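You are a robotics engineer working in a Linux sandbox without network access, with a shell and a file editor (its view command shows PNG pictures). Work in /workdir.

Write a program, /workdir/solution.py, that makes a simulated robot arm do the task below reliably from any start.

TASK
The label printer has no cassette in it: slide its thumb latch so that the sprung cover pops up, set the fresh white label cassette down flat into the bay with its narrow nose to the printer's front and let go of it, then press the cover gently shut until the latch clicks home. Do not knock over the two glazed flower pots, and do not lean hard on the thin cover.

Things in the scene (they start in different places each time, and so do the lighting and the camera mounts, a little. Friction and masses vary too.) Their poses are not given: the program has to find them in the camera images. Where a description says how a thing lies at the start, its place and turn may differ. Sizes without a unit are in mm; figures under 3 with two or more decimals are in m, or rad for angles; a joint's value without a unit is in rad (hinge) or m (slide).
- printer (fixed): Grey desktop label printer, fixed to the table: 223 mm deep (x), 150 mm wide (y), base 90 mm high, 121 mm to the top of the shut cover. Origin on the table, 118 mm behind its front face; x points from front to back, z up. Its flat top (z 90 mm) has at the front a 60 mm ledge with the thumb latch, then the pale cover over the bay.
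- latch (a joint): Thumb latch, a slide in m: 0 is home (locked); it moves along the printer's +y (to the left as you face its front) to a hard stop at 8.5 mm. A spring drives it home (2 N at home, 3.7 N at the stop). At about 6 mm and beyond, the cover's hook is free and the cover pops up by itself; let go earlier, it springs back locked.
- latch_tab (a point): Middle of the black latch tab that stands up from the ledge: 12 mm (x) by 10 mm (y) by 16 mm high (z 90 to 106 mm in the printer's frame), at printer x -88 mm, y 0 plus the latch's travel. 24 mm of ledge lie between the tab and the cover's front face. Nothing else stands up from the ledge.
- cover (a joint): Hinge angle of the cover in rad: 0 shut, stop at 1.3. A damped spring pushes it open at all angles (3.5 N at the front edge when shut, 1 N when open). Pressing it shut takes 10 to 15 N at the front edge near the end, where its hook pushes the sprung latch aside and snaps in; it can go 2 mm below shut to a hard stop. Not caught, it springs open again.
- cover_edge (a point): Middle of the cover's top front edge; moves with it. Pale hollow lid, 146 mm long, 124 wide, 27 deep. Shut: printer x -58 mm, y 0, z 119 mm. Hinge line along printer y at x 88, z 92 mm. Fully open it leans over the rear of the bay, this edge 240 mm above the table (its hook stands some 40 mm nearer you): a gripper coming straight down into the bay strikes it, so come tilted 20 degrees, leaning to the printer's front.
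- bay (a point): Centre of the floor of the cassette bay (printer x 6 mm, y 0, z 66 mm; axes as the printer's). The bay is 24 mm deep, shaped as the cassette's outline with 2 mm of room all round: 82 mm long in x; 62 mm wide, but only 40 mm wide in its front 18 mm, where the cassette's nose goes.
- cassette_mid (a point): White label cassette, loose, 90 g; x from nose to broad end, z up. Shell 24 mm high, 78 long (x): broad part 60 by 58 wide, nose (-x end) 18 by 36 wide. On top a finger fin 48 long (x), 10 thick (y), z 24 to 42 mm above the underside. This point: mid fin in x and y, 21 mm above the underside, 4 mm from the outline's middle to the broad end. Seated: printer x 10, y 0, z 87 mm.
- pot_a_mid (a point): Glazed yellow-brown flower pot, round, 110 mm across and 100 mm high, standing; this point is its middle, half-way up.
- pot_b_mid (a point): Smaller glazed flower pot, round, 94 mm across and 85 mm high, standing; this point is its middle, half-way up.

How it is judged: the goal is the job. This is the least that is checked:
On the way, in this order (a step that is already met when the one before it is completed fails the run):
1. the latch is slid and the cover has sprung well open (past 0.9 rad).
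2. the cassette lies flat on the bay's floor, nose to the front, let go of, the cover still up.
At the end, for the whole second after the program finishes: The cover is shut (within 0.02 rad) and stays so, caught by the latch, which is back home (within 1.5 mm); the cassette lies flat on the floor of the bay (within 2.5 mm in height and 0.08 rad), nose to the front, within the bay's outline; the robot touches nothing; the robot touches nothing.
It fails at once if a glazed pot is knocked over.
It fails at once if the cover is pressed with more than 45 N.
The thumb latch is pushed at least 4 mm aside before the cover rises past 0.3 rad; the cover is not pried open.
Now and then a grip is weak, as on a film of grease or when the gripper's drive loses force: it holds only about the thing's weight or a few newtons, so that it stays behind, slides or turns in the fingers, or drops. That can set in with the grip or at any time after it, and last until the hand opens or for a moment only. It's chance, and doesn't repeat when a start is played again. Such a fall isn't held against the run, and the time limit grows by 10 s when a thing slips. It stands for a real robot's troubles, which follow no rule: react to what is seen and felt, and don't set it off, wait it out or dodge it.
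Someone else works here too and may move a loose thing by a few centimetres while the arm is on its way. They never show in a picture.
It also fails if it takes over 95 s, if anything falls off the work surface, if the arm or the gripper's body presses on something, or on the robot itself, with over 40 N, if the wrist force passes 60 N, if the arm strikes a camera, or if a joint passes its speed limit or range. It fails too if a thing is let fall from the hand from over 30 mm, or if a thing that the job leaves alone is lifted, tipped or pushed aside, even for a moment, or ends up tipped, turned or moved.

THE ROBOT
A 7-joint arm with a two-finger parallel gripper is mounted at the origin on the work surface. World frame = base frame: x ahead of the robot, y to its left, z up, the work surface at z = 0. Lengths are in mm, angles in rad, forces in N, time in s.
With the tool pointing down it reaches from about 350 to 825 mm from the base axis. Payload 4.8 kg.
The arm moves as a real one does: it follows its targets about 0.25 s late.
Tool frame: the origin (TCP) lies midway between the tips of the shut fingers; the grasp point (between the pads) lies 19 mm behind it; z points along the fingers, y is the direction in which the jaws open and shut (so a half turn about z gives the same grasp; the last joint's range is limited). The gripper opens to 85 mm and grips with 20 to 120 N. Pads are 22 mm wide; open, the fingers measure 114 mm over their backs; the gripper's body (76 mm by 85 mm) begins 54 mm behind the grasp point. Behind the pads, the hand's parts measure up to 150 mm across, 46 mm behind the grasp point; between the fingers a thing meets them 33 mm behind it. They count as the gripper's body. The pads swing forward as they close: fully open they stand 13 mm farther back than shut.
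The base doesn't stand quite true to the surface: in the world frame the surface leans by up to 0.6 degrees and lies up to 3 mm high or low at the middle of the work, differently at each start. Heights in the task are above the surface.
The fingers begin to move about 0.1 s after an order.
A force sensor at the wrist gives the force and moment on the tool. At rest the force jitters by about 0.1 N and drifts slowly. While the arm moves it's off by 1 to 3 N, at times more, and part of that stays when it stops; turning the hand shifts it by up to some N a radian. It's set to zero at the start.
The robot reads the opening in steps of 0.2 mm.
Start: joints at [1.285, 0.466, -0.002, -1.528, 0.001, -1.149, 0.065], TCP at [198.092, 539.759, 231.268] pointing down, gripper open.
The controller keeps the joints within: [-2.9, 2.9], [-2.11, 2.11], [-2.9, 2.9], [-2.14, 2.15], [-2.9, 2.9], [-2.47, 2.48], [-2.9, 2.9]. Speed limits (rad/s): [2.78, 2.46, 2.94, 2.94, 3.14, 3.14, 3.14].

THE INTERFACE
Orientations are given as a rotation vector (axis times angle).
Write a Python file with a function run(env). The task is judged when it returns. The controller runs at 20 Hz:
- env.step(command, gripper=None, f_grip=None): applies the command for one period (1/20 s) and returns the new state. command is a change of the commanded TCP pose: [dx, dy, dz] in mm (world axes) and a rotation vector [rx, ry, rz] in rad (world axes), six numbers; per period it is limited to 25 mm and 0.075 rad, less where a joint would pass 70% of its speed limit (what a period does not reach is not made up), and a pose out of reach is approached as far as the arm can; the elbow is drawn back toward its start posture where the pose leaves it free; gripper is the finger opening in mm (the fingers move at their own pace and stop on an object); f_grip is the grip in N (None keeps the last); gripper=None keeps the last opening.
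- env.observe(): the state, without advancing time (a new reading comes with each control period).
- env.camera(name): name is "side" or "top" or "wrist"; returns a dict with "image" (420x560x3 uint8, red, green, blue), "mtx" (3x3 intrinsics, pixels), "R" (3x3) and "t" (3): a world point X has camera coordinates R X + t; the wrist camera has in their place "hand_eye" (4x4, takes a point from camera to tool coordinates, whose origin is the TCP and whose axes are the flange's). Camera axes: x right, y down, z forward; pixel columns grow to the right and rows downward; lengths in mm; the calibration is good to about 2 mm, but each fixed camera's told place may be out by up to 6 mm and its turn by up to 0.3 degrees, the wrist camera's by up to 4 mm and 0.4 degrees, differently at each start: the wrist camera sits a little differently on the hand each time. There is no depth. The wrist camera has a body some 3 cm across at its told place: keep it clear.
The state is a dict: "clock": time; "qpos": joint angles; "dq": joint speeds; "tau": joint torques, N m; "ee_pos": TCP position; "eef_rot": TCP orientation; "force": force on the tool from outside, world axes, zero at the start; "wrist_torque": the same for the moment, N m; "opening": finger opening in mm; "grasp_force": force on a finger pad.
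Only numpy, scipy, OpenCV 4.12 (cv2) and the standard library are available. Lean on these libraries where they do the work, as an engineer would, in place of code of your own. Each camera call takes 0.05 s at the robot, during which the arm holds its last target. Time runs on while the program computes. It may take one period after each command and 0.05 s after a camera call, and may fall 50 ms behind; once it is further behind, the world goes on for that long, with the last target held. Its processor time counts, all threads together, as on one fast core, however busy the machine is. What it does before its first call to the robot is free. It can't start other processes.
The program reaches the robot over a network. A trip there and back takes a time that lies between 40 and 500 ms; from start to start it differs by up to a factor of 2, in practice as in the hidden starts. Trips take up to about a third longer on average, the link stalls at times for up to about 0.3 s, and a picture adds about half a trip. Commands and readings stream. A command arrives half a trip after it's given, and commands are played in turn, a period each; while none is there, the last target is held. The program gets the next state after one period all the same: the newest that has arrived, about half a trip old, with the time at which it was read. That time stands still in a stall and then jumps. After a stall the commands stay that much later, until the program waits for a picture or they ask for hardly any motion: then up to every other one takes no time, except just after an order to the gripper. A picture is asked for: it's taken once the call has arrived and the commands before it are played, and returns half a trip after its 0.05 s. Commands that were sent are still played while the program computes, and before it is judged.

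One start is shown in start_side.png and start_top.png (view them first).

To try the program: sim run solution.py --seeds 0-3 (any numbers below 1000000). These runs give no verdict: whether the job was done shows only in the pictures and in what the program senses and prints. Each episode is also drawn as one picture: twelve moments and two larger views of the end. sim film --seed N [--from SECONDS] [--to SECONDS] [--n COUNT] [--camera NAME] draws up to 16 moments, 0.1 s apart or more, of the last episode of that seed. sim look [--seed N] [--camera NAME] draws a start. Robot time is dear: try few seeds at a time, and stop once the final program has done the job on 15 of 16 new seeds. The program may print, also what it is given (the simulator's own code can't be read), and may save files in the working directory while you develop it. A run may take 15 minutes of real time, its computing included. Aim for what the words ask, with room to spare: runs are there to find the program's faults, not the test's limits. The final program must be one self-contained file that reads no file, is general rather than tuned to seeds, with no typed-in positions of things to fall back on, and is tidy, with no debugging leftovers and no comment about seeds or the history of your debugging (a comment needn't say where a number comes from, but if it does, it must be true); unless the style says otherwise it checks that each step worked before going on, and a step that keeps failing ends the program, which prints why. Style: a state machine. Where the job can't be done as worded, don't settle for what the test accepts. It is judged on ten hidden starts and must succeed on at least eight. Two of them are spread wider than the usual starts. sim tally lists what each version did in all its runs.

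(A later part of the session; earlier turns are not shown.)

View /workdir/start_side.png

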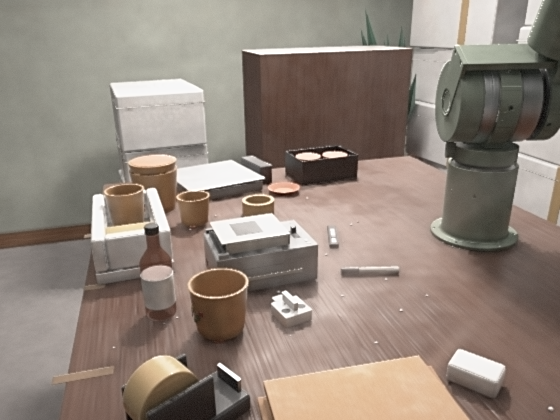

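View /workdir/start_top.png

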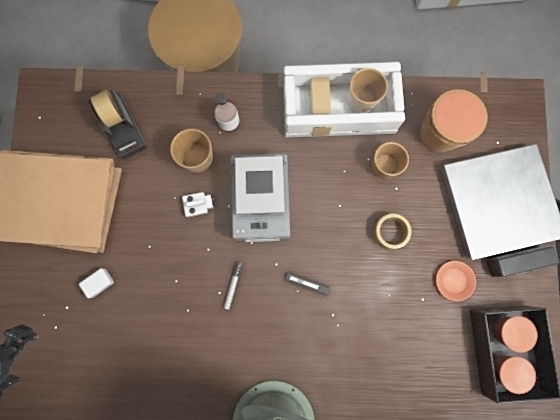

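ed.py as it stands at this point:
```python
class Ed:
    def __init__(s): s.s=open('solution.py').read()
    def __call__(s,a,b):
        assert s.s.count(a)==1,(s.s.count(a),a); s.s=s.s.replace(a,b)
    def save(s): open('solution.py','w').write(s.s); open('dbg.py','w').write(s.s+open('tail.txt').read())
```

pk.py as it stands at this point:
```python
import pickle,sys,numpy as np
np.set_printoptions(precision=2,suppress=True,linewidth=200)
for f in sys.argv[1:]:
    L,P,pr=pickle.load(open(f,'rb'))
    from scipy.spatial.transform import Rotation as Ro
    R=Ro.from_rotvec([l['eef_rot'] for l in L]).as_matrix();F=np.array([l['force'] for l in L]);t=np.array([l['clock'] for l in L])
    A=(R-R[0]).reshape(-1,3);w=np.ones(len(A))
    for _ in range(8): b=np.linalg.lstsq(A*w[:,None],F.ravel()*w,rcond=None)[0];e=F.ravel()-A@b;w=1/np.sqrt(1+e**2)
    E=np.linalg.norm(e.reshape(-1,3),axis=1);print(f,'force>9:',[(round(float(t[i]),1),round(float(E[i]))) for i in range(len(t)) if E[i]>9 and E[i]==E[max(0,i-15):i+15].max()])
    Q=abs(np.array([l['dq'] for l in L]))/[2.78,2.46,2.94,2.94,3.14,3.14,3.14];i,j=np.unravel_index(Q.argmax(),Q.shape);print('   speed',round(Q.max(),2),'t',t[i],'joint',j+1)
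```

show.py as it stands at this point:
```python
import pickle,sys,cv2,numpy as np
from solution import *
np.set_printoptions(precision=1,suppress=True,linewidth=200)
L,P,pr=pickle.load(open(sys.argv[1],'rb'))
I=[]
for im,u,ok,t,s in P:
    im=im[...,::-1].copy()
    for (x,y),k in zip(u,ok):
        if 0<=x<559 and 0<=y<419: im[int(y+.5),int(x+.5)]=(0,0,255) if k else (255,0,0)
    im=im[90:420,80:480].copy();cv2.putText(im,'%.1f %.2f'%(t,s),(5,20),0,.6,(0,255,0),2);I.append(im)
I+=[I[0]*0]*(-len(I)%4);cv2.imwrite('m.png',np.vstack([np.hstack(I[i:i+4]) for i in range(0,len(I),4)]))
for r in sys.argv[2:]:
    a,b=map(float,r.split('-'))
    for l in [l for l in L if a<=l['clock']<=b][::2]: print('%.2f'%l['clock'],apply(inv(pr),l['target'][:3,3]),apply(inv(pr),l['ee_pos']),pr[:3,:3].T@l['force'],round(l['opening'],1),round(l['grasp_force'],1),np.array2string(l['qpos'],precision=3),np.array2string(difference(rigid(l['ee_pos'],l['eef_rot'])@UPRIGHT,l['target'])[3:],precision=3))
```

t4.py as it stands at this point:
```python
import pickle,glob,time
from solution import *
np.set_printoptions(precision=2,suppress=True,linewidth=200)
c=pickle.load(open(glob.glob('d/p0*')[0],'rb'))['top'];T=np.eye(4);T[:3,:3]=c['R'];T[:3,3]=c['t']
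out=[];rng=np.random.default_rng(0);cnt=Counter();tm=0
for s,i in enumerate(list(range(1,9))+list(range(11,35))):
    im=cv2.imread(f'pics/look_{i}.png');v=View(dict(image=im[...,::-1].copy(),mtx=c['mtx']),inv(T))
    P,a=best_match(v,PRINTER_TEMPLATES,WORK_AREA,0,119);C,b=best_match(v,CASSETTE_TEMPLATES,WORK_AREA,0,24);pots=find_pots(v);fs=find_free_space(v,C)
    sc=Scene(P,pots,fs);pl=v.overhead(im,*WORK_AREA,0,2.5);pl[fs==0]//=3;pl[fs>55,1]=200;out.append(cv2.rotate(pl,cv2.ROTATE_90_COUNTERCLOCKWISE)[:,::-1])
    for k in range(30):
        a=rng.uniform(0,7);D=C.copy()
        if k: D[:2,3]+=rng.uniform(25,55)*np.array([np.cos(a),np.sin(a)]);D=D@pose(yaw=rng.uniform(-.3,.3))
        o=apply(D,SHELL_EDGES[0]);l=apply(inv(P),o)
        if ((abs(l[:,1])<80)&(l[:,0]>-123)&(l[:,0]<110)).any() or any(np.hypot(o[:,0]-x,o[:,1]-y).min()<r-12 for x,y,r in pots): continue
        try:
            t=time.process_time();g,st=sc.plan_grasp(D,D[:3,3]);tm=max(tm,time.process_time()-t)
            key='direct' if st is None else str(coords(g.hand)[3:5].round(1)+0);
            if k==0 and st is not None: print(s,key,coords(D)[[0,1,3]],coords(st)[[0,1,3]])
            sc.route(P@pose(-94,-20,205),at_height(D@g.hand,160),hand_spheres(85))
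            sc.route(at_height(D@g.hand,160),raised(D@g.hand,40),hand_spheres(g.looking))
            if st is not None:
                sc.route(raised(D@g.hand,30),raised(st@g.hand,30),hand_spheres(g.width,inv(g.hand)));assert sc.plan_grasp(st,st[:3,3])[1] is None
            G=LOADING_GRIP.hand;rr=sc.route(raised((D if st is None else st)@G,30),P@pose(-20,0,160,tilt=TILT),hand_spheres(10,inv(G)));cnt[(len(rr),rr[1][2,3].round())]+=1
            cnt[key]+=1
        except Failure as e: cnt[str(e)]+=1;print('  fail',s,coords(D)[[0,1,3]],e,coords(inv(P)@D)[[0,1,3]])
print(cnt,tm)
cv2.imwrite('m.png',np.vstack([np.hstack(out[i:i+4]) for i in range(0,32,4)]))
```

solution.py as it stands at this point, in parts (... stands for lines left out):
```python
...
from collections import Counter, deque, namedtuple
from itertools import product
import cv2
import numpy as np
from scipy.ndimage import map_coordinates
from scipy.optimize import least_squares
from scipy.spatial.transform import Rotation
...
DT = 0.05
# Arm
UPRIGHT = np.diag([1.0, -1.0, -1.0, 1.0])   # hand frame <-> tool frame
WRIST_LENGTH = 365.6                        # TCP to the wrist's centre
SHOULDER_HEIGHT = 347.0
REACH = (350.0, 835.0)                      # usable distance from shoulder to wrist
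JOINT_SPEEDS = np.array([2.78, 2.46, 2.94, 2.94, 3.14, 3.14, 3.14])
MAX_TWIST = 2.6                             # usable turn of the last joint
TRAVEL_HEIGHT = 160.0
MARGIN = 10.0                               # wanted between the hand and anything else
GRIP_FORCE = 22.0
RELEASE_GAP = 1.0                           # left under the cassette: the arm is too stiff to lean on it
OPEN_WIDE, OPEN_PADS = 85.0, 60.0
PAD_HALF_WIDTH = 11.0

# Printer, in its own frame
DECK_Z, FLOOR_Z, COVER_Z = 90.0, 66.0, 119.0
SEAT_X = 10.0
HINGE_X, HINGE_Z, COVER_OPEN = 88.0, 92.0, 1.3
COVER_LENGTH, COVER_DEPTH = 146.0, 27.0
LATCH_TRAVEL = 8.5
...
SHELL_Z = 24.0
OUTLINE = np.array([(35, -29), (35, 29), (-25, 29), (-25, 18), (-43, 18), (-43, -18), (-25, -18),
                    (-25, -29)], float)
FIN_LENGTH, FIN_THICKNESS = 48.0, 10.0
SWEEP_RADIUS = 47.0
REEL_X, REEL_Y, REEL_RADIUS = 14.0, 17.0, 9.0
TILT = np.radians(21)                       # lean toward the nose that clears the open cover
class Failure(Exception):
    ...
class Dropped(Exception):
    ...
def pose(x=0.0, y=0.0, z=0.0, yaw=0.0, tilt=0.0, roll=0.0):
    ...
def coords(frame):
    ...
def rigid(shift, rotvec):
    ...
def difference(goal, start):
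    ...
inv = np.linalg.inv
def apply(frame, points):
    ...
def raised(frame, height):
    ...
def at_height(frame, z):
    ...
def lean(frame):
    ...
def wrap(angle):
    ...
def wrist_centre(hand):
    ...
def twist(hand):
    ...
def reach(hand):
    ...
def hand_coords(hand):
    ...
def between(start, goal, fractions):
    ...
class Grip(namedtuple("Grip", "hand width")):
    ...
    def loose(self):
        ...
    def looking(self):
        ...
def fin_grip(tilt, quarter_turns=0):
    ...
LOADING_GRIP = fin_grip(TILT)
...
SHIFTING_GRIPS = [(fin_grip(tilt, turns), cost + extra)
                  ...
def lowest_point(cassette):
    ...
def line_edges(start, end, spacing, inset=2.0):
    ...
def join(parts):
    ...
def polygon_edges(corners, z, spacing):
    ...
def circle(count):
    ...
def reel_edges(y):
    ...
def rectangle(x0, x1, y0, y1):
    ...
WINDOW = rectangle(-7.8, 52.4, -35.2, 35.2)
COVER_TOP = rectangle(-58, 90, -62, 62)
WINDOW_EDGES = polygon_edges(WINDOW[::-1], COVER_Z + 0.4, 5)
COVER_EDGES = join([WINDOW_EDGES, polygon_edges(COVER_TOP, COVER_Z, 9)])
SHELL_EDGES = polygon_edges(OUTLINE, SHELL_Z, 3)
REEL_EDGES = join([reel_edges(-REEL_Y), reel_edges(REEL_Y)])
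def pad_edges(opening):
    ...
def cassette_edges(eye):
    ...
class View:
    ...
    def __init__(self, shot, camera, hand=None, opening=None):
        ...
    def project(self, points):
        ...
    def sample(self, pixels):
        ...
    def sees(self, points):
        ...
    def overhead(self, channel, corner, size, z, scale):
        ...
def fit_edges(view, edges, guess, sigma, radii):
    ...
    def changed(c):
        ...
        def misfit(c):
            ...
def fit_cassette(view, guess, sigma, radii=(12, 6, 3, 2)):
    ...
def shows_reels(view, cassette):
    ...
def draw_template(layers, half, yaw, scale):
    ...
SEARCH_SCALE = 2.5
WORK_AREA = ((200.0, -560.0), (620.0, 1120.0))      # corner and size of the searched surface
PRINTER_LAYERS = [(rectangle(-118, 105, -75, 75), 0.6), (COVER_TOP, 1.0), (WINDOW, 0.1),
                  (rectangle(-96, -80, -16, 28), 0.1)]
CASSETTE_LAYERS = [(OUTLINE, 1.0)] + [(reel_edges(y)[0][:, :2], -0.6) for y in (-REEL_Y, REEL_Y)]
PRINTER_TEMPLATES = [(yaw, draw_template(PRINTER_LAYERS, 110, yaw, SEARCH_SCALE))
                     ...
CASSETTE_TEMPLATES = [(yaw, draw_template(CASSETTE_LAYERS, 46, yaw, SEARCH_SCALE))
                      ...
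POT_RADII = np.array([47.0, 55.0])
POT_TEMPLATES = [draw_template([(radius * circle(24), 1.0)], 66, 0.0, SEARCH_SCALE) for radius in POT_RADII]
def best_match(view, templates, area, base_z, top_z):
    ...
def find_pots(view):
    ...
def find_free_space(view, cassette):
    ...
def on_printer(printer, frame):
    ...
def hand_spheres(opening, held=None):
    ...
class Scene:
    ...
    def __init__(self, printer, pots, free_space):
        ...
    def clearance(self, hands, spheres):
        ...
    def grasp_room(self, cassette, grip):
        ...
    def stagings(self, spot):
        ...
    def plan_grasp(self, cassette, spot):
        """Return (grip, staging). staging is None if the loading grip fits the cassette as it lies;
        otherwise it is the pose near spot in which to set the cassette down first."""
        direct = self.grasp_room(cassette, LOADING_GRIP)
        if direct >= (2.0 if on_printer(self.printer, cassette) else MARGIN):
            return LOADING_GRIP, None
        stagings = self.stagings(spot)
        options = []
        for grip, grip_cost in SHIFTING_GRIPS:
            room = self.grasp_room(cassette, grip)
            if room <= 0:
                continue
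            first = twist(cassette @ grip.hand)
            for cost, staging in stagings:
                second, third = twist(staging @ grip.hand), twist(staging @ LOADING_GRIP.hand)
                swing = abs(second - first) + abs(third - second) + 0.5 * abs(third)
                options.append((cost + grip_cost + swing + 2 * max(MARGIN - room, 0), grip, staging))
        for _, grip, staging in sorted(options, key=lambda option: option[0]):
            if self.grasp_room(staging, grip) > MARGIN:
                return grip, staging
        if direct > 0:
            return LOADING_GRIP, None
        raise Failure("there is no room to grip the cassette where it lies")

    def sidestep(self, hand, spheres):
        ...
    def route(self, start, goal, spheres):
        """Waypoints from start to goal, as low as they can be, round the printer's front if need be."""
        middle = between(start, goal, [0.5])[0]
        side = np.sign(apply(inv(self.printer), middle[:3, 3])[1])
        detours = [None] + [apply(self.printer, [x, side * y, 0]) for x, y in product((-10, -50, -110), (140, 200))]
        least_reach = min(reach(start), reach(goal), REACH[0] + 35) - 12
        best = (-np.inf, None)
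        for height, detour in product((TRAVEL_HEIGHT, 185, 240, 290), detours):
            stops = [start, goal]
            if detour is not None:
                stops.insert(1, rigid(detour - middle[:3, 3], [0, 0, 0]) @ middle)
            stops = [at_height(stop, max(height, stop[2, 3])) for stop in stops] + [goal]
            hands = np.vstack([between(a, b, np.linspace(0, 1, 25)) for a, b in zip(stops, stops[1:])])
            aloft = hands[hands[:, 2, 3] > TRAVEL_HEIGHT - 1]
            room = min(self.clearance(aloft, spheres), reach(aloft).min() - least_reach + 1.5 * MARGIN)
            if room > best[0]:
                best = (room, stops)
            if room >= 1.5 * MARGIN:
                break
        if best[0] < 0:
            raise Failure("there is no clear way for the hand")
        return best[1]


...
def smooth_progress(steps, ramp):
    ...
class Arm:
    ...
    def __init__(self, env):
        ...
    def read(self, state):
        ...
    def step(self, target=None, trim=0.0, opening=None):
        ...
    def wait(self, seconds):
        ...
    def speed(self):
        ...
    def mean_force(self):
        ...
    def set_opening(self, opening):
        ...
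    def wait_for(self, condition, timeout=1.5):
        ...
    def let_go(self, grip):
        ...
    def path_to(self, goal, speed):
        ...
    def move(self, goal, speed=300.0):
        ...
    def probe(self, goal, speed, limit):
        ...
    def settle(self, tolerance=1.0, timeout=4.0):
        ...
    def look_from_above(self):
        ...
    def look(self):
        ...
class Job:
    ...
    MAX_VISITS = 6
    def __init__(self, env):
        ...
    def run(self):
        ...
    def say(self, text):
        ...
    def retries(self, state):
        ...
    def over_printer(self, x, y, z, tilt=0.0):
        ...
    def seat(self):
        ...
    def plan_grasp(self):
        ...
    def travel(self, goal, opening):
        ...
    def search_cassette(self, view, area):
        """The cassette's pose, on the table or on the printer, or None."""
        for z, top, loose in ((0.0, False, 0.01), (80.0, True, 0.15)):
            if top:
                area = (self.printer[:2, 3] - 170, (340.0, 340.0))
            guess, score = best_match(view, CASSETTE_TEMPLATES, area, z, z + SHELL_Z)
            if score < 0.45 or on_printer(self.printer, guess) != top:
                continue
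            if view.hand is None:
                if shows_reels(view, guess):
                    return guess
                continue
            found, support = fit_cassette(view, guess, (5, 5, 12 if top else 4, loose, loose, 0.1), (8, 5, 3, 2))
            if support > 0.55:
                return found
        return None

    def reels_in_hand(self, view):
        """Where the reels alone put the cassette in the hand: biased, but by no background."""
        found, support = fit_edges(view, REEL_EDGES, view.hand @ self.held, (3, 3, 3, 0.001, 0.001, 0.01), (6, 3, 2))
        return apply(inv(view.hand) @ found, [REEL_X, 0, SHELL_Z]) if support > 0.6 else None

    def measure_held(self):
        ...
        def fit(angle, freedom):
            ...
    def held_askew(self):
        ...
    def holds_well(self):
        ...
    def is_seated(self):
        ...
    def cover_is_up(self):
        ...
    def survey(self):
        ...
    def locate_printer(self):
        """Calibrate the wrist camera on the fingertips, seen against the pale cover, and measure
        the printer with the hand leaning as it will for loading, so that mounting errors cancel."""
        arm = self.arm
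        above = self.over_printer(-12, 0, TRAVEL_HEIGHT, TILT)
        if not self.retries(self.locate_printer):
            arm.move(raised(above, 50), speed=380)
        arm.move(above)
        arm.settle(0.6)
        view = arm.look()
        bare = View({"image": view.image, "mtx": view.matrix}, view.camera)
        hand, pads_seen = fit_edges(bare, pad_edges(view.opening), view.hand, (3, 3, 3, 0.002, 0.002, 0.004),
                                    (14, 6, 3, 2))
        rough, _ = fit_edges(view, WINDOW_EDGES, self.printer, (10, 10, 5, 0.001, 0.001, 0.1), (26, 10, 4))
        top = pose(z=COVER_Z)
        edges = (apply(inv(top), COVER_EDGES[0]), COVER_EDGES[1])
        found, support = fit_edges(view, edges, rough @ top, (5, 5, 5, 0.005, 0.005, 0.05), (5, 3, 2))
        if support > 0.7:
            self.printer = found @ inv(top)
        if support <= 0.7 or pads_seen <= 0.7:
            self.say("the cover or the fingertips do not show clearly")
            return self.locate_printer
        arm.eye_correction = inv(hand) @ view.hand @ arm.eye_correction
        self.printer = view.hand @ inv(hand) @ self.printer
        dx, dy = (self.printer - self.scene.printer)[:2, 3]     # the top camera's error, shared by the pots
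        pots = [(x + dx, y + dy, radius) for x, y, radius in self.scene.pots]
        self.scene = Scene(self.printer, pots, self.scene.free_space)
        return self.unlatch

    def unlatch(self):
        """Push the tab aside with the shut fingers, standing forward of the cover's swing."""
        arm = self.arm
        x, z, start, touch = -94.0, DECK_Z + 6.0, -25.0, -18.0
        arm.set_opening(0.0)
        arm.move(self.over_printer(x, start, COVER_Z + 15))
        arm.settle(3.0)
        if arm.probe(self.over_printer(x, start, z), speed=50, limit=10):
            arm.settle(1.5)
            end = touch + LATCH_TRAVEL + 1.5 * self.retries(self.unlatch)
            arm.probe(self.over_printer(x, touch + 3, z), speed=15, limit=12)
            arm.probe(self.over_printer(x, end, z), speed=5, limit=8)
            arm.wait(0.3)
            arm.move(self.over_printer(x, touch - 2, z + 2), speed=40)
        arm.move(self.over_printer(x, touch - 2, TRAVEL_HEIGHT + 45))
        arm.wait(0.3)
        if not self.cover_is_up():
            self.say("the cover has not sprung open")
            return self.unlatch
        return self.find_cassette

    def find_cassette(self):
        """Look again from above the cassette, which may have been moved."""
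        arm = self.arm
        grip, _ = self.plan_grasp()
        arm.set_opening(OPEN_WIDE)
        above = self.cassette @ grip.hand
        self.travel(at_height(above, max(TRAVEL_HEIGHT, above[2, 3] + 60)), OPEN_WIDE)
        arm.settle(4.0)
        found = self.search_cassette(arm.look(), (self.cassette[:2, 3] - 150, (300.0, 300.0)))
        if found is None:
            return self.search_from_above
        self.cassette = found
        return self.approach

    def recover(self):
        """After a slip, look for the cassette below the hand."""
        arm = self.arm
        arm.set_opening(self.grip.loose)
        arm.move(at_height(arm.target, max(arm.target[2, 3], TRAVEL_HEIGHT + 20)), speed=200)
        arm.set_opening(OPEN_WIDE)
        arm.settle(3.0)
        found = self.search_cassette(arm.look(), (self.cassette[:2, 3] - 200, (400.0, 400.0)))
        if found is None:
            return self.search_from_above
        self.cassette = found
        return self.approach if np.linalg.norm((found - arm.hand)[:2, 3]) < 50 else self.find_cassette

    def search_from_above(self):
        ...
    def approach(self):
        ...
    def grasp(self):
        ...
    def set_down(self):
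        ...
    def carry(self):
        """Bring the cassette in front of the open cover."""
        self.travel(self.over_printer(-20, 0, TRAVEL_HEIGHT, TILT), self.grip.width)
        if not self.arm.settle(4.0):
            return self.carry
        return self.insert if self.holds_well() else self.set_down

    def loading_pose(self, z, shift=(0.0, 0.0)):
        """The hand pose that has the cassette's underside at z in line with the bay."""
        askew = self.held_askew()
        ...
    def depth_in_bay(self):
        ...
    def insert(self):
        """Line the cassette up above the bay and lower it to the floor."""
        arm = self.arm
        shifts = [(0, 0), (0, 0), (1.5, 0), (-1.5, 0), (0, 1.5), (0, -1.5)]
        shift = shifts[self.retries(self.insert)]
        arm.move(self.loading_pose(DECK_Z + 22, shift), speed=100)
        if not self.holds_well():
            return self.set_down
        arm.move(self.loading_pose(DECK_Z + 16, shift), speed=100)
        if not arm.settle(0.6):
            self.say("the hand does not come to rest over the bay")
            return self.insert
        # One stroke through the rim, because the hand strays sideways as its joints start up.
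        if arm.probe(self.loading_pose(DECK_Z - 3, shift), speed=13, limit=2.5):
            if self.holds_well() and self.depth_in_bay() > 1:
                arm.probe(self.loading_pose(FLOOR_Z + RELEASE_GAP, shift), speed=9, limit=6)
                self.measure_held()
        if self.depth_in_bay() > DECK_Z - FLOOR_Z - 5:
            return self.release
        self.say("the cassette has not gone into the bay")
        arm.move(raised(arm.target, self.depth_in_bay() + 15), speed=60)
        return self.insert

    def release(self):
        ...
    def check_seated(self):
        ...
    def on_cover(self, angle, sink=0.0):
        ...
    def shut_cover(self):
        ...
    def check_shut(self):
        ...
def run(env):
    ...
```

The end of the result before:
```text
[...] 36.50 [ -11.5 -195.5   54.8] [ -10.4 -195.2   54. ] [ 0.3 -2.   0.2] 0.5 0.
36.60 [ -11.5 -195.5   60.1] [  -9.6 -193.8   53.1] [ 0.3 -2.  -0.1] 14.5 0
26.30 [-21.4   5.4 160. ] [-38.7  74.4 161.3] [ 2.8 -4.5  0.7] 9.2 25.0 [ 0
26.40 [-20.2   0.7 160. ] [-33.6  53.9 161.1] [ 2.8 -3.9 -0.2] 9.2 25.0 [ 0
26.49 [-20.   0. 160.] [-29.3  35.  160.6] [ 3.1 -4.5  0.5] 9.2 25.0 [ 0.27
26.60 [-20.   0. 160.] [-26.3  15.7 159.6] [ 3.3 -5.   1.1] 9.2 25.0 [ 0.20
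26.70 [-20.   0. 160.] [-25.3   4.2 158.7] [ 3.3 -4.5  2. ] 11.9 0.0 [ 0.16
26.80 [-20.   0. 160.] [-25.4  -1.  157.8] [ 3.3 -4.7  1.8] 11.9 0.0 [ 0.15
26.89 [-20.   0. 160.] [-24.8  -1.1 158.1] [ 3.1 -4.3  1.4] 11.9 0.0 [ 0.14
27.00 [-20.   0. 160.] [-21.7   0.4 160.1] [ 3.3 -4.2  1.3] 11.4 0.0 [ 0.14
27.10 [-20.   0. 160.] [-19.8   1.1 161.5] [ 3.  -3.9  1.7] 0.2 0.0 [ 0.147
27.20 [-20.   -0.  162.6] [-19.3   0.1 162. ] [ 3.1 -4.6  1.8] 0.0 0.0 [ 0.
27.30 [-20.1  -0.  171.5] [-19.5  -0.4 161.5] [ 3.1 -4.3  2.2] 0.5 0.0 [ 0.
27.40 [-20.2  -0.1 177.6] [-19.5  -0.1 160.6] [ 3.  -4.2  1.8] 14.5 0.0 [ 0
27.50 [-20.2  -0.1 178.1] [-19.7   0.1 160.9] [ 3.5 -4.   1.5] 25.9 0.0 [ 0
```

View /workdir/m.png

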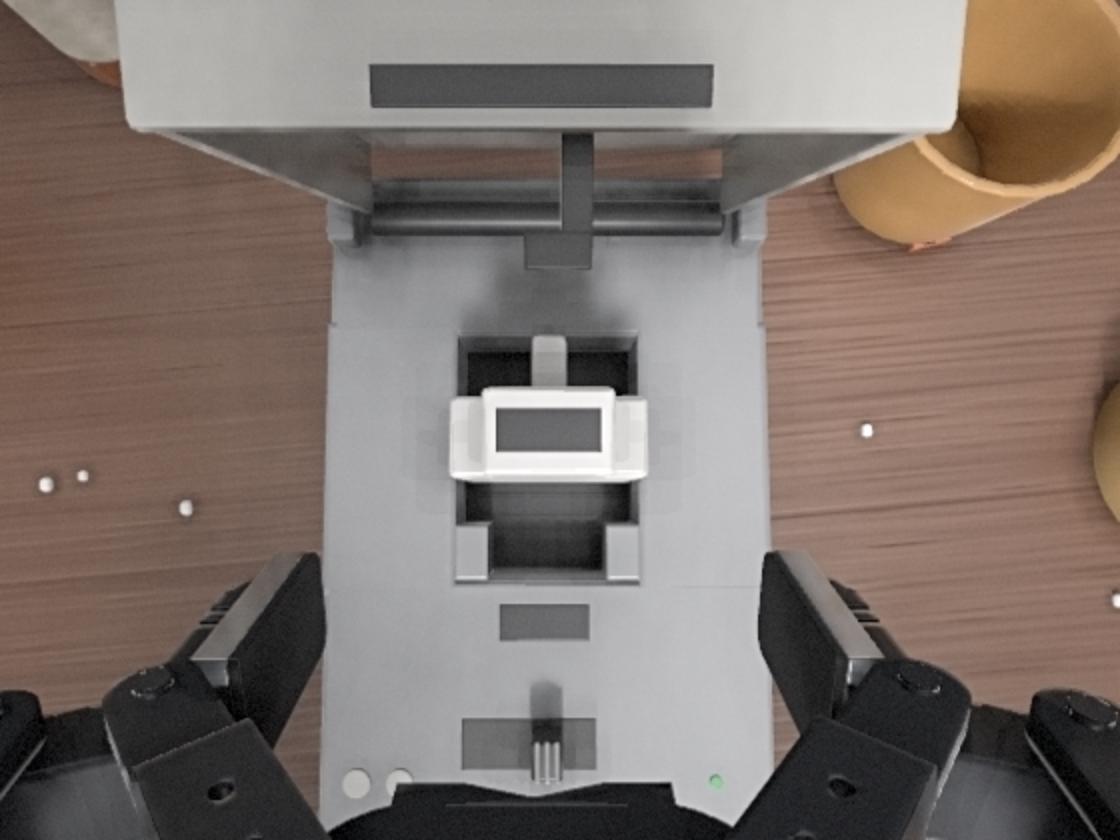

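```bash
cd /workdir; python3 - <<'E'
from ed import Ed
R=Ed()
def between(a,b,new):
    i=R.s.index(a);j=R.s.index(b,i);R.s=R.s[:i]+new+R.s[j:]
R("TRAVEL_HEIGHT = 160.0\n","TRAVEL_HEIGHT, LOOK_HEIGHT = 140.0, 160.0   # of the TCP; a low carry keeps a drop from tumbling\n")
R("product((TRAVEL_HEIGHT, 185, 240, 290), detours)","product((TRAVEL_HEIGHT, 146, 160, 185, 240, 290), detours)")
R("reach(aloft).min() - least_reach + 1.5 * MARGIN)","reach(aloft).min() - least_reach + 1.2 * MARGIN)")
R("if room >= 1.5 * MARGIN:","if room >= 1.2 * MARGIN:")
R("(-12, 0, TRAVEL_HEIGHT, TILT)","(-12, 0, LOOK_HEIGHT, TILT)")
R("TRAVEL_HEIGHT + 45","LOOK_HEIGHT + 45")
R("max(TRAVEL_HEIGHT, above[2, 3] + 60)","max(LOOK_HEIGHT, above[2, 3] + 60)")
R("TRAVEL_HEIGHT + 20","LOOK_HEIGHT + 20")
R('''        if not self.arm.settle(4.0):
            return self.carry
        return self.insert if self.holds_well() else self.set_down
''','''        return self.insert if self.arm.settle(8.0) else self.carry
''')
R("(2.0 if on_printer","(5.0 if on_printer")
R('''        arm.move(self.loading_pose(DECK_Z + 22, shift), speed=100)
        if not self.holds_well():
            return self.set_down
        arm.move(self.loading_pose(DECK_Z + 16, shift), speed=100)
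''','''        if not self.holds_well():
            return self.set_down
        arm.move(self.loading_pose(DECK_Z + 16, shift), speed=100)
''')
R('''            return self.insert
        # One stroke''','''            return self.insert
        before = self.held
        if not self.holds_well() or not np.allclose(self.held, before, atol=0.5):
            return self.insert
        # One stroke''')
between("        for z, top, loose in","    def reels_in_hand",'''        guess, score = best_match(view, CASSETTE_TEMPLATES, area, 0.0, SHELL_Z)
        guesses = [(guess, 0.01)] if score > 0.45 and not on_printer(self.printer, guess) else []
        area = (self.printer[:2, 3] - 170, (340.0, 340.0))
        guess, score = best_match(view, CASSETTE_TEMPLATES, area, 80.0, 80.0 + SHELL_Z)
        if score > 0.4 and on_printer(self.printer, guess):     # it may have an end or a side in the bay
            top = pose(z=SHELL_Z)
            guesses += [(guess @ top @ pose(tilt=tilt, roll=roll) @ inv(top), 0.15)
                        for tilt, roll in ((0, 0), (0.3, 0), (-0.3, 0), (0, 0.35), (0, -0.35))]
        if view.hand is None:
            return next((guess for guess, _ in guesses if shows_reels(view, guess)), None)
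        fits = [fit_cassette(view, guess, (5, 5, 10, loose, loose, 0.1), (8, 5, 3, 2)) for guess, loose in guesses]
        found, support = max(fits, key=lambda result: result[1], default=(None, 0.0))
        return found if support > 0.55 else None

''')
R.save()
E
sed -i 's/pose(-20,0,160/pose(-20,0,140/' t4.py; OMP_NUM_THREADS=1 python3 t4.py | tail -2
mk(){ (cat dbg.py; echo "FAULT='$2'"; cat fault.txt) > $1; }; mk fC.py "abs(p[1])<2 and p[0]>6"; mk fB.py "abs(p[1])<2 and p[0]>-21"; rm d/r_*; (sim run fC.py --seeds 8; sim run fB.py --seeds 6) > o.txt;  grep -v "guard.*True" o.txt
```

```text
28 [0. 0.] [ 500.   -317.5     1.92] [ 500.   -317.5     1.53]
Counter({(3, np.float64(140.0)): 708, 'direct': 676, (4, np.float64(140.0)): 129, '[0. 0.]': 118, '[3.1 0. ]': 56, '[3.1 0.4]': 38, (3, np.float64(160.0)): 32, (4, np.float64(185.0)): 29, (4, np.float64(146.0)): 14, '[-1.6  0.4]': 13, (3, np.float64(146.0)): 11, '[0.  0.6]': 10, '[0.  0.4]': 4, (4, np.float64(160.0)): 3, '[1.6 0.4]': 3, '[-1.6  0. ]': 2, '[-1.6  0.6]': 2, '[3.1 0.6]': 2, '[1.6 0. ]': 1, '[1.6 0.6]': 1}) 0.048886550999999834
seed 8: ran (32.13 s, 0.22 s of it while the program computed)
  peaks (forces smoothed over 0.04 s; joint_speed as a share of its limit): {'wrist_N': 11.79, 'joint_speed': 0.36}; upsets: ['cassette was moved 16 mm at 16.2 s']
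  printed:
      0.0 s  survey
      0.2 s  locate_printer
            settle (0.6,) True 2.8 2.6
            fit 1.0 [546.736  68.355 158.673   0.206   0.367   0.   ] d [-1.818  1.074 -0.893 -0.004  0.    -0.001]
            fit 1.0 [558.067  75.537  -1.975   0.198  -0.     -0.   ] d [-0.739  5.818 -1.975 -0.012 -0.    -0.   ]
            fit 0.99 [558.099  75.584 116.958   0.196  -0.005  -0.006] d [ 0.04   0.037 -0.067 -0.001 -0.005 -0.006]
      5.7 s  unlatch
     14.6 s  find_cassette
            fit 1.0 [520.214 308.327  -1.912   1.449  -0.007  -0.002] d [ 0.852 -0.067 -1.912  0.052 -0.007 -0.002]
     17.3 s  approach
            settle (1.5,) True 18.2 1.7
            fit 1.0 [519.896 309.077  -1.434   1.45   -0.004  -0.003] d [ 0.702  0.406  0.483  0.002  0.003 -0.001]
     20.2 s  grasp
            fit 1.0 [521.01  310.789  31.099   1.449  -0.006  -0.008] d [ 1.01   0.095  1.37  -0.    -0.004 -0.001]
            fit 1.0 [521.019 310.873  31.042   1.449  -0.002  -0.008] d [ 1.094  0.097  1.314 -0.    -0.    -0.001]
            fit 1.0 [521.039 310.905  32.4     1.448  -0.002  -0.008] d [ 0.032 -0.026  1.358 -0.001  0.    -0.   ]
     24.7 s  carry
     27.8 s  insert
            fit 1.0 [542.927  72.229 112.519   0.201  -0.005  -0.008] d [ 0.032 -0.029  1.498 -0.001  0.    -0.   ]
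       INJECT [  6.664  -0.13  135.172]
     29.2 s  the cassette slipped out of the fingers
     29.2 s  recover
            fit 0.77 [565.161  74.489  76.404   0.2    -0.317  -0.001] d [-6.263  1.692 -3.596  0.026 -0.317 -0.001]
            fit 0.64 [569.536  77.359  76.342   0.205  -0.111   0.087] d [-9.565  3.759 -1.992  0.033 -0.411  0.096]
            fit 0.74 [564.355  74.024  77.054   0.199  -0.362  -0.015] d [ 1.144  1.374 -3.852  0.023 -0.063 -0.022]
            fit 0.76 [564.284  76.522  79.863   0.207  -0.352   0.091] d [-6.774 -4.663  0.007 -0.095 -0.341 -0.281]
            fit 0.77 [565.706  72.579  78.142   0.189  -0.317  -0.091] d [-6.059  8.6   -0.387  0.125 -0.292  0.275]
     30.7 s  approach
     30.7 s  giving up: there is no room to grip the cassette where it lies
    corr [ 1.822 -1.069  0.891  0.004 -0.     0.001] qmax [1.285 0.669 0.401 1.954 0.448 1.149 1.393]
seed 8 drawn, picture: /workdir/pics/film_24_8.png
1 run
seed 6: ran (59.91 s, 0.39 s of it while the program computed)
  peaks (forces smoothed over 0.04 s; joint_speed as a share of its limit): {'wrist_N': 14.0, 'joint_speed': 0.48}
  printed:
      0.0 s  survey
      0.2 s  locate_printer
            settle (0.6,) True 3.0 2.2
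            fit 1.0 [559.155 -27.453 161.107  -0.103   0.367  -0.   ] d [-0.905 -1.458  1.322  0.002  0.     0.001]
            fit 1.0 [574.33  -25.974   2.436  -0.086  -0.      0.   ] d [ 1.66   1.709  2.436  0.018 -0.     0.   ]
            fit 0.98 [574.371 -25.966 121.604  -0.085  -0.009  -0.003] d [ 0.034  0.012  0.167  0.001 -0.008 -0.003]
      5.7 s  unlatch
     14.3 s  find_cassette
            fit 1.0 [491.095 373.677   3.133  -0.422  -0.004  -0.002] d [ 0.627  1.481  3.133 -0.073 -0.004 -0.002]
     17.4 s  approach
            fit 1.0 [490.767 373.445   2.677  -0.421  -0.002  -0.003] d [-0.202 -0.346 -0.458  0.001  0.002 -0.001]
     19.0 s  grasp
            fit 1.0 [489.447 375.889  29.054  -0.419  -0.067   0.002] d [-2.808  0.006 -3.769  0.002 -0.067 -0.   ]
            fit 1.0 [489.545 375.84   30.652  -0.419  -0.067   0.002] d [ 0.001 -0.002  1.602 -0.     0.    -0.   ]
     23.7 s  carry
       INJECT [-20.228   0.722 144.134]
     27.0 s  insert
            fit 0.41 [549.792 -22.967 106.841  -0.091  -0.076  -0.003] d [-4.053 -0.426 -2.482 -0.006  0.    -0.   ]
            fit 1.0 [549.526 -20.443  90.059  -0.115  -0.07   -0.005] d [ -3.261   2.117 -19.245  -0.029   0.005  -0.   ]
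            fit 1.0 [549.411 -20.432  90.159  -0.115  -0.076  -0.005] d [ -3.382   2.118 -19.154  -0.029   0.     -0.   ]
            fit 1.0 [549.507 -20.402  92.492  -0.119  -0.076  -0.006] d [-0.086  0.029  2.334 -0.004  0.    -0.   ]
     27.2 s  the cassette has shifted in the fingers
     27.2 s  set_down
     27.3 s  the cassette slipped out of the fingers
     27.3 s  recover
            fit 0.0 [ 444.447 -100.728    0.      -2.269   -0.       0.   ] d [ 0.  0.  0. -0. -0.  0.]
            fit 1.0 [550.031 -20.687  90.619  -0.119  -0.066  -0.023] d [ 0.424 -0.698 10.619  0.056 -0.066 -0.023]
            fit 0.91 [552.049 -22.861  92.931  -0.119   0.022  -0.112] d [-0.607 -2.489 12.601  0.058 -0.277 -0.095]
            fit 0.96 [550.01  -20.743  90.612  -0.119  -0.067  -0.026] d [ 4.351 -0.757 11.332  0.057  0.233 -0.043]
            fit 0.91 [551.235 -17.684  92.767  -0.122  -0.033   0.116] d [ 1.088 -1.534 12.601  0.039 -0.049 -0.234]
            fit 0.94 [550.59  -22.472  92.352  -0.117  -0.036  -0.096] d [ 1.284  1.778 12.249  0.066 -0.014  0.253]
     28.8 s  approach
            fit 1.0 [550.049 -20.434  90.475  -0.12   -0.07   -0.008] d [-0.003  0.256 -0.139 -0.001 -0.004  0.015]
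     30.5 s  grasp
            fit 0.89 [552.858 -19.626 121.416  -0.117  -0.054  -0.005] d [ 1.574  0.186  0.954  0.003  0.011 -0.   ]
            fit 0.9 [552.63  -19.592 121.485  -0.117  -0.066  -0.005] d [ 1.34   0.193  1.007  0.003  0.    -0.   ]
            fit 1.0 [552.697 -19.638 124.131  -0.119  -0.065  -0.005] d [-0.101 -0.052  2.645 -0.002  0.    -0.   ]
     35.1 s  carry
     35.9 s  insert
            fit 1.0 [559.935 -22.979 116.084  -0.085  -0.008  -0.004] d [-0.104 -0.048  2.65  -0.002  0.    -0.   ]
            fit 1.0 [585.714 -25.141 110.167  -0.089  -0.009  -0.002] d [-0.102 -0.05   2.671 -0.002  0.    -0.   ]
            fit 1.0 [585.366 -24.734  91.198  -0.088  -0.009  -0.003] d [-0.104 -0.052  2.653 -0.002  0.    -0.   ]
            fit 1.0 [585.075 -25.859  71.213  -0.089  -0.009  -0.003] d [-0.103 -0.052  2.677 -0.002  0.    -0.   ]
     43.0 s  release
     43.9 s  check_seated
            fit 0.94 [584.254 -25.791  65.344  -0.089  -0.038  -0.002] d [-1.009 -0.216 -2.267 -0.001 -0.029  0.   ]
     44.8 s  shut_cover
     57.4 s  check_shut
            fit 1.0 [574.533 -25.957   1.425  -0.091  -0.012  -0.002] d [-0.109 -1.045 -0.273 -0.003 -0.003  0.001]
     58.5 s  the cassette is loaded and the cover is shut
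    corr [ 0.907  1.455 -1.323 -0.002 -0.    -0.001] qmax [1.285 0.846 0.483 2.059 0.314 1.388 1.583]
seed 6 drawn, picture: /workdir/pics/film_25_6.png
1 run
```

```bash
cd /workdir; python3 - <<'E'
from ed import Ed
R=Ed()
R("((0.0, 0), (TILT, 0), (0.55, 2))]","((0.0, 0), (TILT, 0), (0.55, 2), (0.7, 4))]")
R("(0, 0, z, 46)","(0, 0, z, 43)")
R("def holds_well(self):","def holds_well(self, max_pivot=0.15, max_sink=7.0):")
R("abs(self.held_askew()) < 0.15 and sunk < 7","abs(self.held_askew()) < max_pivot and sunk < max_sink")
R('''        if arm.state["grasp_force"] < GRIP_FORCE / 2 or not self.holds_well():
''','''        limits = (0.06, 3.2) if grip is LOADING_GRIP and self.retries(self.grasp) < 3 else ()
        if arm.state["grasp_force"] < GRIP_FORCE / 2 or not self.holds_well(*limits):
''')
R('''        if support < 0.7:
            self.say("the cassette is no''','''        if support < 0.6:
            self.say("the cassette is no''')
R.save()
E
OMP_NUM_THREADS=1 python3 t4.py | tail -1
mk(){ (cat dbg.py; echo "FAULT='$2'"; cat fault.txt) > $1; }; mk fC.py "abs(p[1])<2 and p[0]>6"; rm d/r_*; (sim run fC.py --seeds 8) > o.txt;  cat o.txt; python3 pk.py d/r_*; python3 show.py d/r_*
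```

```text
Counter({(3, np.float64(140.0)): 708, 'direct': 677, (4, np.float64(140.0)): 129, '[0. 0.]': 117, '[3.1 0. ]': 56, '[3.1 0.4]': 38, (3, np.float64(160.0)): 32, (4, np.float64(185.0)): 29, (4, np.float64(146.0)): 14, '[-1.6  0.4]': 13, (3, np.float64(146.0)): 11, '[0.  0.6]': 6, '[0.  0.7]': 5, '[0.  0.4]': 4, (4, np.float64(160.0)): 3, '[1.6 0.4]': 3, '[3.1 0.6]': 2, '[1.6 0. ]': 1, '[-1.6  0. ]': 1, '[-1.6  0.6]': 1, '[-1.6  0.7]': 1, '[1.6 0.6]': 1}) 0.0570724380000005
seed 8: ran (87.76 s, 0.38 s of it while the program computed)
  peaks (forces smoothed over 0.04 s; joint_speed as a share of its limit): {'wrist_N': 12.73, 'joint_speed': 0.47}; upsets: ['cassette was moved 16 mm at 16.1 s']
  printed:
      0.0 s  survey
      0.2 s  locate_printer
            settle (0.6,) True 2.8 2.5
            fit 1.0 [546.748  68.381 158.721   0.206   0.367   0.   ] d [-1.817  1.074 -0.888 -0.004  0.    -0.001]
            fit 1.0 [558.051  75.5    -1.91    0.197   0.     -0.   ] d [-0.763  5.785 -1.91  -0.012  0.    -0.   ]
            fit 0.99 [558.086  75.532 116.934   0.196  -0.004  -0.005] d [ 0.041  0.022 -0.157 -0.001 -0.004 -0.005]
      5.7 s  unlatch
            guard 8.6 True goal [-94. -25.  96.] err [-0.098 -0.168  0.197] maxF 0.9
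            guard 10.2 True goal [-94. -15.  96.] err [-0.087 -0.127 -0.068] maxF 4.0
            guard 12.1 True goal [-94.   -9.5  96. ] err [ 0.112 -0.696 -0.022] maxF 1.8
     14.5 s  find_cassette
            fit 1.0 [520.213 308.275  -1.661   1.448  -0.006  -0.001] d [ 0.8   -0.075 -1.661  0.052 -0.006 -0.001]
     17.2 s  approach
            settle (1.5,) True 18.2 1.8
            fit 1.0 [519.881 309.07   -1.395   1.451  -0.004  -0.002] d [ 0.747  0.426  0.271  0.002  0.002 -0.001]
     20.2 s  grasp
            guard 22.1 True goal [  7.318 236.187  34.407] err [-0.309 -0.118  0.791] maxF 0.6
            guard 23.1 True goal [  7.337 236.208  30.407] err [-0.105 -1.216 -0.33 ] maxF 0.4
            fit 1.0 [521.047 310.83   31.063   1.45   -0.006  -0.007] d [ 0.897  0.081  1.184  0.001 -0.004 -0.001]
            fit 1.0 [521.057 310.93   30.999   1.45   -0.001  -0.007] d [ 0.997  0.084  1.119  0.001 -0.    -0.001]
            fit 1.0 [521.064 310.964  32.377   1.448  -0.001  -0.007] d [ 0.033 -0.012  1.378 -0.002  0.    -0.   ]
     24.7 s  carry
     27.9 s  insert
            fit 1.0 [542.874  72.075 112.231   0.199  -0.004  -0.006] d [ 0.027 -0.007  1.593 -0.002 -0.     0.   ]
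       INJECT [  6.761  -0.117 135.364]
     29.3 s  the cassette slipped out of the fingers
     29.3 s  recover
            fit 0.78 [566.613  73.838  76.706   0.204  -0.313  -0.004] d [-5.046  0.654 -3.294  0.029 -0.313 -0.004]
            fit 0.85 [565.58   73.777  77.776   0.203  -0.366   0.003] d [-13.554   0.773   0.742   0.034  -0.665   0.014]
            fit 0.81 [565.83   73.581  77.46    0.203  -0.351  -0.008] d [ 2.242  0.537 -3.087  0.027 -0.051 -0.016]
            fit 0.76 [565.922  75.855  79.575   0.209  -0.34    0.086] d [-5.377 -5.782  0.109 -0.089 -0.33  -0.285]
            fit 0.71 [566.505  71.696  78.365   0.19   -0.34   -0.1  ] d [-5.525  7.44  -0.573  0.135 -0.314  0.269]
     30.6 s  approach
            settle (1.5,) True 31.1 1.6
            fit 0.67 [565.008  72.789  78.437   0.2    -0.391  -0.084] d [-0.946 -0.851  0.349 -0.003 -0.026 -0.086]
     32.9 s  grasp
            guard 34.7 True goal [ 15.628  -0.225 114.344] err [-0.127 -0.261 -0.451] maxF 0.9
            guard 35.8 True goal [ 15.646  -0.204 110.344] err [0.359 0.112 1.049] maxF 0.5
            fit 0.64 [564.534  73.383 109.637   0.185  -0.46   -0.086] d [-0.876  1.095  0.963 -0.007 -0.072  0.003]
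            fit 0.58 [564.964  73.332 108.367   0.19   -0.402  -0.083] d [-9.657  1.044 -0.324 -0.007 -0.265  0.002]
            fit 0.63 [564.286  73.431 110.486   0.183  -0.5    -0.088] d [ 7.481  1.132  3.901 -0.005  0.137  0.003]
            fit 0.61 [571.677  74.369 104.719   0.208  -0.071  -0.078] d [-12.737   0.799  -2.59   -0.017  -0.183  -0.002]
            fit 0.45 [547.912  70.522 122.483   0.148  -0.697  -0.112] d [-4.257  1.124  2.943 -0.014  0.188  0.003]
            fit 0.59 [565.219  73.275 113.913   0.191  -0.46   -0.084] d [-1.312 -0.588  4.086  0.005  0.    -0.   ]
     37.4 s  set_down
            settle (3.0,) False 40.5 5.6
            fit 0.96 [534.306 327.719  34.69    0.51   -0.123  -0.009] d [-0.719  0.182  0.693 -0.004 -0.029  0.005]
            fit 0.99 [534.816 327.909  33.917   0.514  -0.095  -0.008] d [-0.111  0.107 -0.027 -0.001 -0.     0.005]
            fit 1.0 [534.506 327.709  35.844   0.508  -0.095  -0.009] d [-0.548 -0.038  1.884 -0.005  0.     0.   ]
            guard 47.6 True goal [  6.039 237.258  40.852] err [16.679 19.204  1.988] maxF 0.9
            guard 48.9 True goal [  6.058 237.279  36.852] err [17.286 19.722  4.231] maxF 0.5
     49.8 s  approach
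            settle (1.5,) True 50.8 3.5
            fit 1.0 [537.083 326.047  -1.561   0.619   0.     -0.001] d [ 0.296 -2.943 -0.166  0.106  0.    -0.001]
     54.6 s  approach
            fit 1.0 [537.014 326.24   -1.659   0.618  -0.001  -0.003] d [ 0.056  0.197 -0.098 -0.001 -0.001 -0.002]
     56.0 s  grasp
            guard 57.9 True goal [ 26.309 250.67   34.3  ] err [-0.534  0.91   0.718] maxF 0.6
            guard 59.0 True goal [ 26.327 250.691  30.3  ] err [-1.173 -1.044 -0.716] maxF 0.5
            fit 0.99 [537.921 327.543  28.009   0.618   0.012  -0.003] d [ 0.323  0.051  0.172  0.002  0.008 -0.001]
            fit 0.99 [537.782 327.443  28.131   0.618   0.005  -0.003] d [ 0.152  0.05   0.295  0.002  0.    -0.001]
            fit 1.0 [537.851 327.541  29.883   0.617   0.005  -0.003] d [ 0.121  0.035  1.751 -0.001  0.    -0.   ]
     60.6 s  carry
     63.4 s  insert
            fit 1.0 [542.057  71.576 111.651   0.201  -0.003  -0.006] d [ 0.123  0.028  1.657 -0.001  0.    -0.   ]
            fit 1.0 [569.589  76.536 107.106   0.198  -0.004  -0.005] d [ 0.132  0.025  1.709 -0.001  0.     0.   ]
            guard 67.8 True goal [  7.849  -0.077 117.147] err [-0.483 -0.433 -0.227] maxF 0.8
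            fit 1.0 [568.915  76.272  87.753   0.199  -0.005  -0.005] d [ 0.12   0.025  1.704 -0.001  0.     0.   ]
            guard 70.9 True goal [ 7.849 -0.077 97.147] err [-0.483 -0.436 -0.248] maxF 0.6
            fit 1.0 [568.881  76.116  67.838   0.199  -0.005  -0.005] d [ 0.123  0.021  1.746 -0.001  0.     0.   ]
     71.1 s  release
     72.0 s  check_seated
            fit 0.95 [567.933  75.268  63.123   0.198  -0.037  -0.013] d [-1.496 -0.892 -2.25  -0.001 -0.032 -0.008]
     73.0 s  shut_cover
            guard 76.9 True goal [102.241   0.    224.485] err [-1.072 -0.525 -0.542] maxF 0.9
            guard 82.5 True goal [-31.   0. 120.] err [-0.226 -0.266 -0.178] maxF 6.3
            guard 84.0 True goal [-31.  -0. 117.] err [-0.769 -0.466 -0.137] maxF 6.4
     85.0 s  check_shut
            fit 1.0 [559.762  72.659  -0.803   0.201  -0.005  -0.008] d [ 0.275 -1.494 -0.22   0.001 -0.    -0.002]
     86.3 s  the cassette is loaded and the cover is shut
    corr [ 1.821 -1.068  0.887  0.004 -0.     0.001] qmax [1.285 0.717 0.399 2.144 0.93  1.355 1.394]
seed 8 drawn, picture: /workdir/pics/film_26_8.png
1 run
d/r_559_74.pkl force>9: [(12.8, 12), (23.6, 13), (81.4, 12), (84.1, 11), (84.1, 11)]
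   speed 0.47 t 73.825 joint 6
```

```bash
cd /workdir; python3 show.py d/r_* 37.4-47 | awk 'NR%3==0' | cut -c1-200; python3 - <<'E'
import pickle,glob
from solution import *
L,P,pr=pickle.load(open(glob.glob('d/r_*')[0],'rb'))
print([(round(l['clock'],1),round(reach(l['target'])),round(reach(rigid(l['ee_pos'],l['eef_rot'])@UPRIGHT))) for l in L if 38<l['clock']<50][::10])
E
```

```text
37.73 [ 15.4  -0.5 157.8] [ 14.9  -1.1 140.9] [-1.5  5.2 -3.3] 9.4 21.2 [ 0.439  0.485 -0.245 -1.886  0.08  -0.476 -0.071] [-0.001  0.    -0.001]
38.02 [ 15.2   5.1 160.7] [ 15.3   0.6 152.6] [-1.5  5.6 -2.7] 9.4 21.2 [ 0.442  0.467 -0.245 -1.873  0.07  -0.51  -0.064] [-0.005  0.012 -0.005]
38.33 [ 12.6  66.  161. ] [ 20.2   7.2 164.6] [-1.   4.9 -2.3] 9.4 21.2 [ 0.454  0.446 -0.246 -1.875  0.066 -0.505 -0.057] [-0.045  0.081 -0.077]
38.61 [  8.9 154.1 161.4] [ 17.1  54.3 162.6] [-1.9  5.1 -3. ] 9.4 21.2 [ 0.539  0.414 -0.245 -1.966  0.071 -0.366 -0.045] [-0.094  0.131 -0.126]
38.92 [  6.2 219.2 161.8] [ 13.6 144.3 164.5] [-2.1  3.5 -3.5] 9.4 21.2 [ 0.672  0.382 -0.223 -2.082  0.137 -0.137 -0.069] [-0.077  0.095 -0.097]
39.23 [  5.5 236.5 161.8] [  6.6 215.4 161.1] [-2.2  4.4 -5.5] 9.4 21.2 [ 0.695  0.371 -0.129 -2.131  0.415  0.011 -0.347] [-0.031  0.035 -0.018]
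39.52 [  5.5 236.7 155.6] [  7.  237.8 164.6] [-1.5  3.2 -5.2] 9.4 21.2 [ 0.61   0.343 -0.015 -2.137  0.687  0.048 -0.643] [-0.001  0.001  0.006]
39.80 [  5.7 236.9 118.1] [  6.5 240.9 158.8] [-2.3  3.5 -5. ] 9.4 21.2 [ 0.534  0.339  0.057 -2.139  0.867  0.056 -0.852] [-0.004 -0.004  0.013]
40.13 [  5.9 237.1  77.2] [ 11.6 242.2 137.7] [-1.9  3.7 -5.2] 9.4 21.2 [ 0.47   0.377  0.136 -2.142  0.905  0.104 -0.888] [-0.009  0.007 -0.003]
40.42 [  5.9 237.1  63.6] [ 17.6 245.3 109.1] [-1.5  4.2 -4.9] 9.4 21.2 [ 0.5    0.452  0.136 -2.143  0.734  0.169 -0.694] [-0.02   0.017 -0.01 ]
40.73 [  5.9 237.1  63.5] [ 19.4 249.2  77.7] [-1.3  3.9 -5.6] 9.4 21.2 [ 0.544  0.534  0.112 -2.143  0.579  0.228 -0.517] [-0.03   0.03  -0.011]
41.01 [  5.9 237.1  63.5] [ 21.4 250.1  75. ] [-1.5  3.5 -4.8] 9.4 21.2 [ 0.576  0.552  0.082 -2.143  0.509  0.243 -0.436] [-0.03   0.025 -0.01 ]
41.33 [  5.9 237.1  63.5] [ 21.9 249.4  75.8] [-1.7  3.6 -4.9] 9.4 21.2 [ 0.58   0.552  0.077 -2.144  0.5    0.245 -0.425] [-0.029  0.023 -0.012]
41.63 [ 21.8 249.4  75.8] [ 21.9 249.5  76. ] [-1.6  3.6 -5.1] 9.4 21.2 [ 0.581  0.552  0.076 -2.144  0.499  0.245 -0.424] [-0.  0. -0.]
41.85 [ 10.1 240.3  66.8] [ 22.  249.5  76. ] [-1.6  3.6 -5.1] 9.4 21.2 [ 0.581  0.552  0.076 -2.144  0.499  0.246 -0.424] [-0.022  0.017 -0.008]
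42.23 [  5.9 237.1  63.5] [ 24.6 251.   76.7] [-1.8  3.4 -4.6] 9.4 21.2 [ 0.597  0.559  0.063 -2.144  0.466  0.259 -0.383] [-0.025  0.015 -0.013]
42.52 [  5.9 237.1  63.5] [ 24.4 251.4  68.7] [-1.5  3.2 -5. ] 9.4 21.2 [ 0.627  0.586  0.034 -2.144  0.41   0.277 -0.315] [-0.029  0.016 -0.012]
42.77 [  5.9 237.1  63.5] [ 25.1 251.9  68.7] [-1.3  3.6 -4.7] 9.4 21.2 [ 0.636  0.59   0.024 -2.144  0.39   0.281 -0.291] [-0.027  0.015 -0.013]
43.12 [  5.9 237.1  63.5] [ 25.5 251.9  69.2] [-1.4  3.7 -4.9] 9.4 21.2 [ 0.638  0.59   0.023 -2.144  0.387  0.282 -0.286] [-0.026  0.014 -0.013]
43.42 [ 25.3 251.8  69.2] [ 25.4 251.9  69.2] [-1.3  3.6 -5. ] 9.4 21.2 [ 0.638  0.59   0.022 -2.144  0.386  0.282 -0.286] [-0.  0. -0.]
43.73 [ 12.9 242.4  65.6] [ 25.4 252.   69.2] [-1.3  3.6 -4.9] 9.4 21.2 [ 0.638  0.59   0.022 -2.144  0.386  0.282 -0.286] [-0.017  0.009 -0.008]
44.02 [  5.9 237.1  63.5] [ 26.4 252.4  70.5] [-1.4  3.7 -5. ] 9.4 21.2 [ 0.642  0.59   0.019 -2.144  0.379  0.285 -0.277] [-0.024  0.011 -0.013]
44.33 [  5.9 237.1  63.5] [ 25.9 252.5  68.7] [-1.2  3.8 -4.9] 9.4 21.2 [ 0.647  0.595  0.014 -2.144  0.371  0.287 -0.266] [-0.026  0.012 -0.013]
44.62 [  5.9 237.1  63.5] [ 25.7 252.3  67.9] [-1.3  3.8 -5.1] 9.4 21.2 [ 0.648  0.596  0.013 -2.144  0.369  0.288 -0.264] [-0.026  0.013 -0.013]
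44.92 [  5.9 237.1  63.5] [ 25.7 252.3  68. ] [-1.3  3.8 -5. ] 9.4 21.2 [ 0.648  0.596  0.013 -2.144  0.369  0.288 -0.264] [-0.026  0.013 -0.013]
45.23 [ 18.7 246.9  66.4] [ 25.7 252.3  68. ] [-1.3  3.8 -4.9] 9.4 21.2 [ 0.648  0.596  0.013 -2.144  0.369  0.288 -0.264] [-0.009  0.005 -0.005]
45.52 [  6.1 237.3  63.6] [ 25.7 252.3  68. ] [-1.3  3.7 -5. ] 9.4 21.2 [ 0.648  0.596  0.013 -2.144  0.369  0.288 -0.264] [-0.026  0.013 -0.013]
45.82 [  5.9 237.1  63.5] [ 26.1 252.3  68.2] [-1.7  3.8 -4.9] 9.4 21.2 [ 0.648  0.596  0.013 -2.144  0.369  0.289 -0.262] [-0.025  0.012 -0.014]
46.32 [  5.9 237.1  63.4] [ 26.1 252.5  68.6] [-1.3  3.6 -4.9] 9.4 21.2 [ 0.65   0.596  0.01  -2.144  0.365  0.289 -0.258] [-0.025  0.011 -0.013]
46.61 [  6.  237.2  55. ] [ 25.9 252.4  67.9] [-1.4  4.  -4.7] 9.4 21.2 [ 0.65   0.598  0.01  -2.144  0.365  0.289 -0.258] [-0.026  0.012 -0.013]
46.91 [  6.  237.2  43.8] [ 26.8 252.6  60.6] [-1.3  3.2 -5.2] 9.4 21.2 [ 0.651  0.617  0.011 -2.144  0.351  0.308 -0.24 ] [-0.025  0.012 -0.016]
[(38.0, 491, 493), (38.5, 421, 471), (39.0, 381, 404), (39.5, 377, 382), (40.0, 368, 384), (40.5, 367, 393), (41.0, 367, 397), (41.5, 367, 397), (41.9, 369, 397), (42.5, 367, 398), (43.0, 367, 398), (43.5, 395, 398), (44.0, 367, 398), (44.5, 367, 398), (45.0, 398, 398), (45.5, 368, 398), (46.0, 367, 398), (46.7, 368, 398), (47.1, 368, 400), (47.7, 368, 400), (48.2, 369, 400), (48.7, 369, 400), (49.2, 369, 400), (49.7, 367, 400)]
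```

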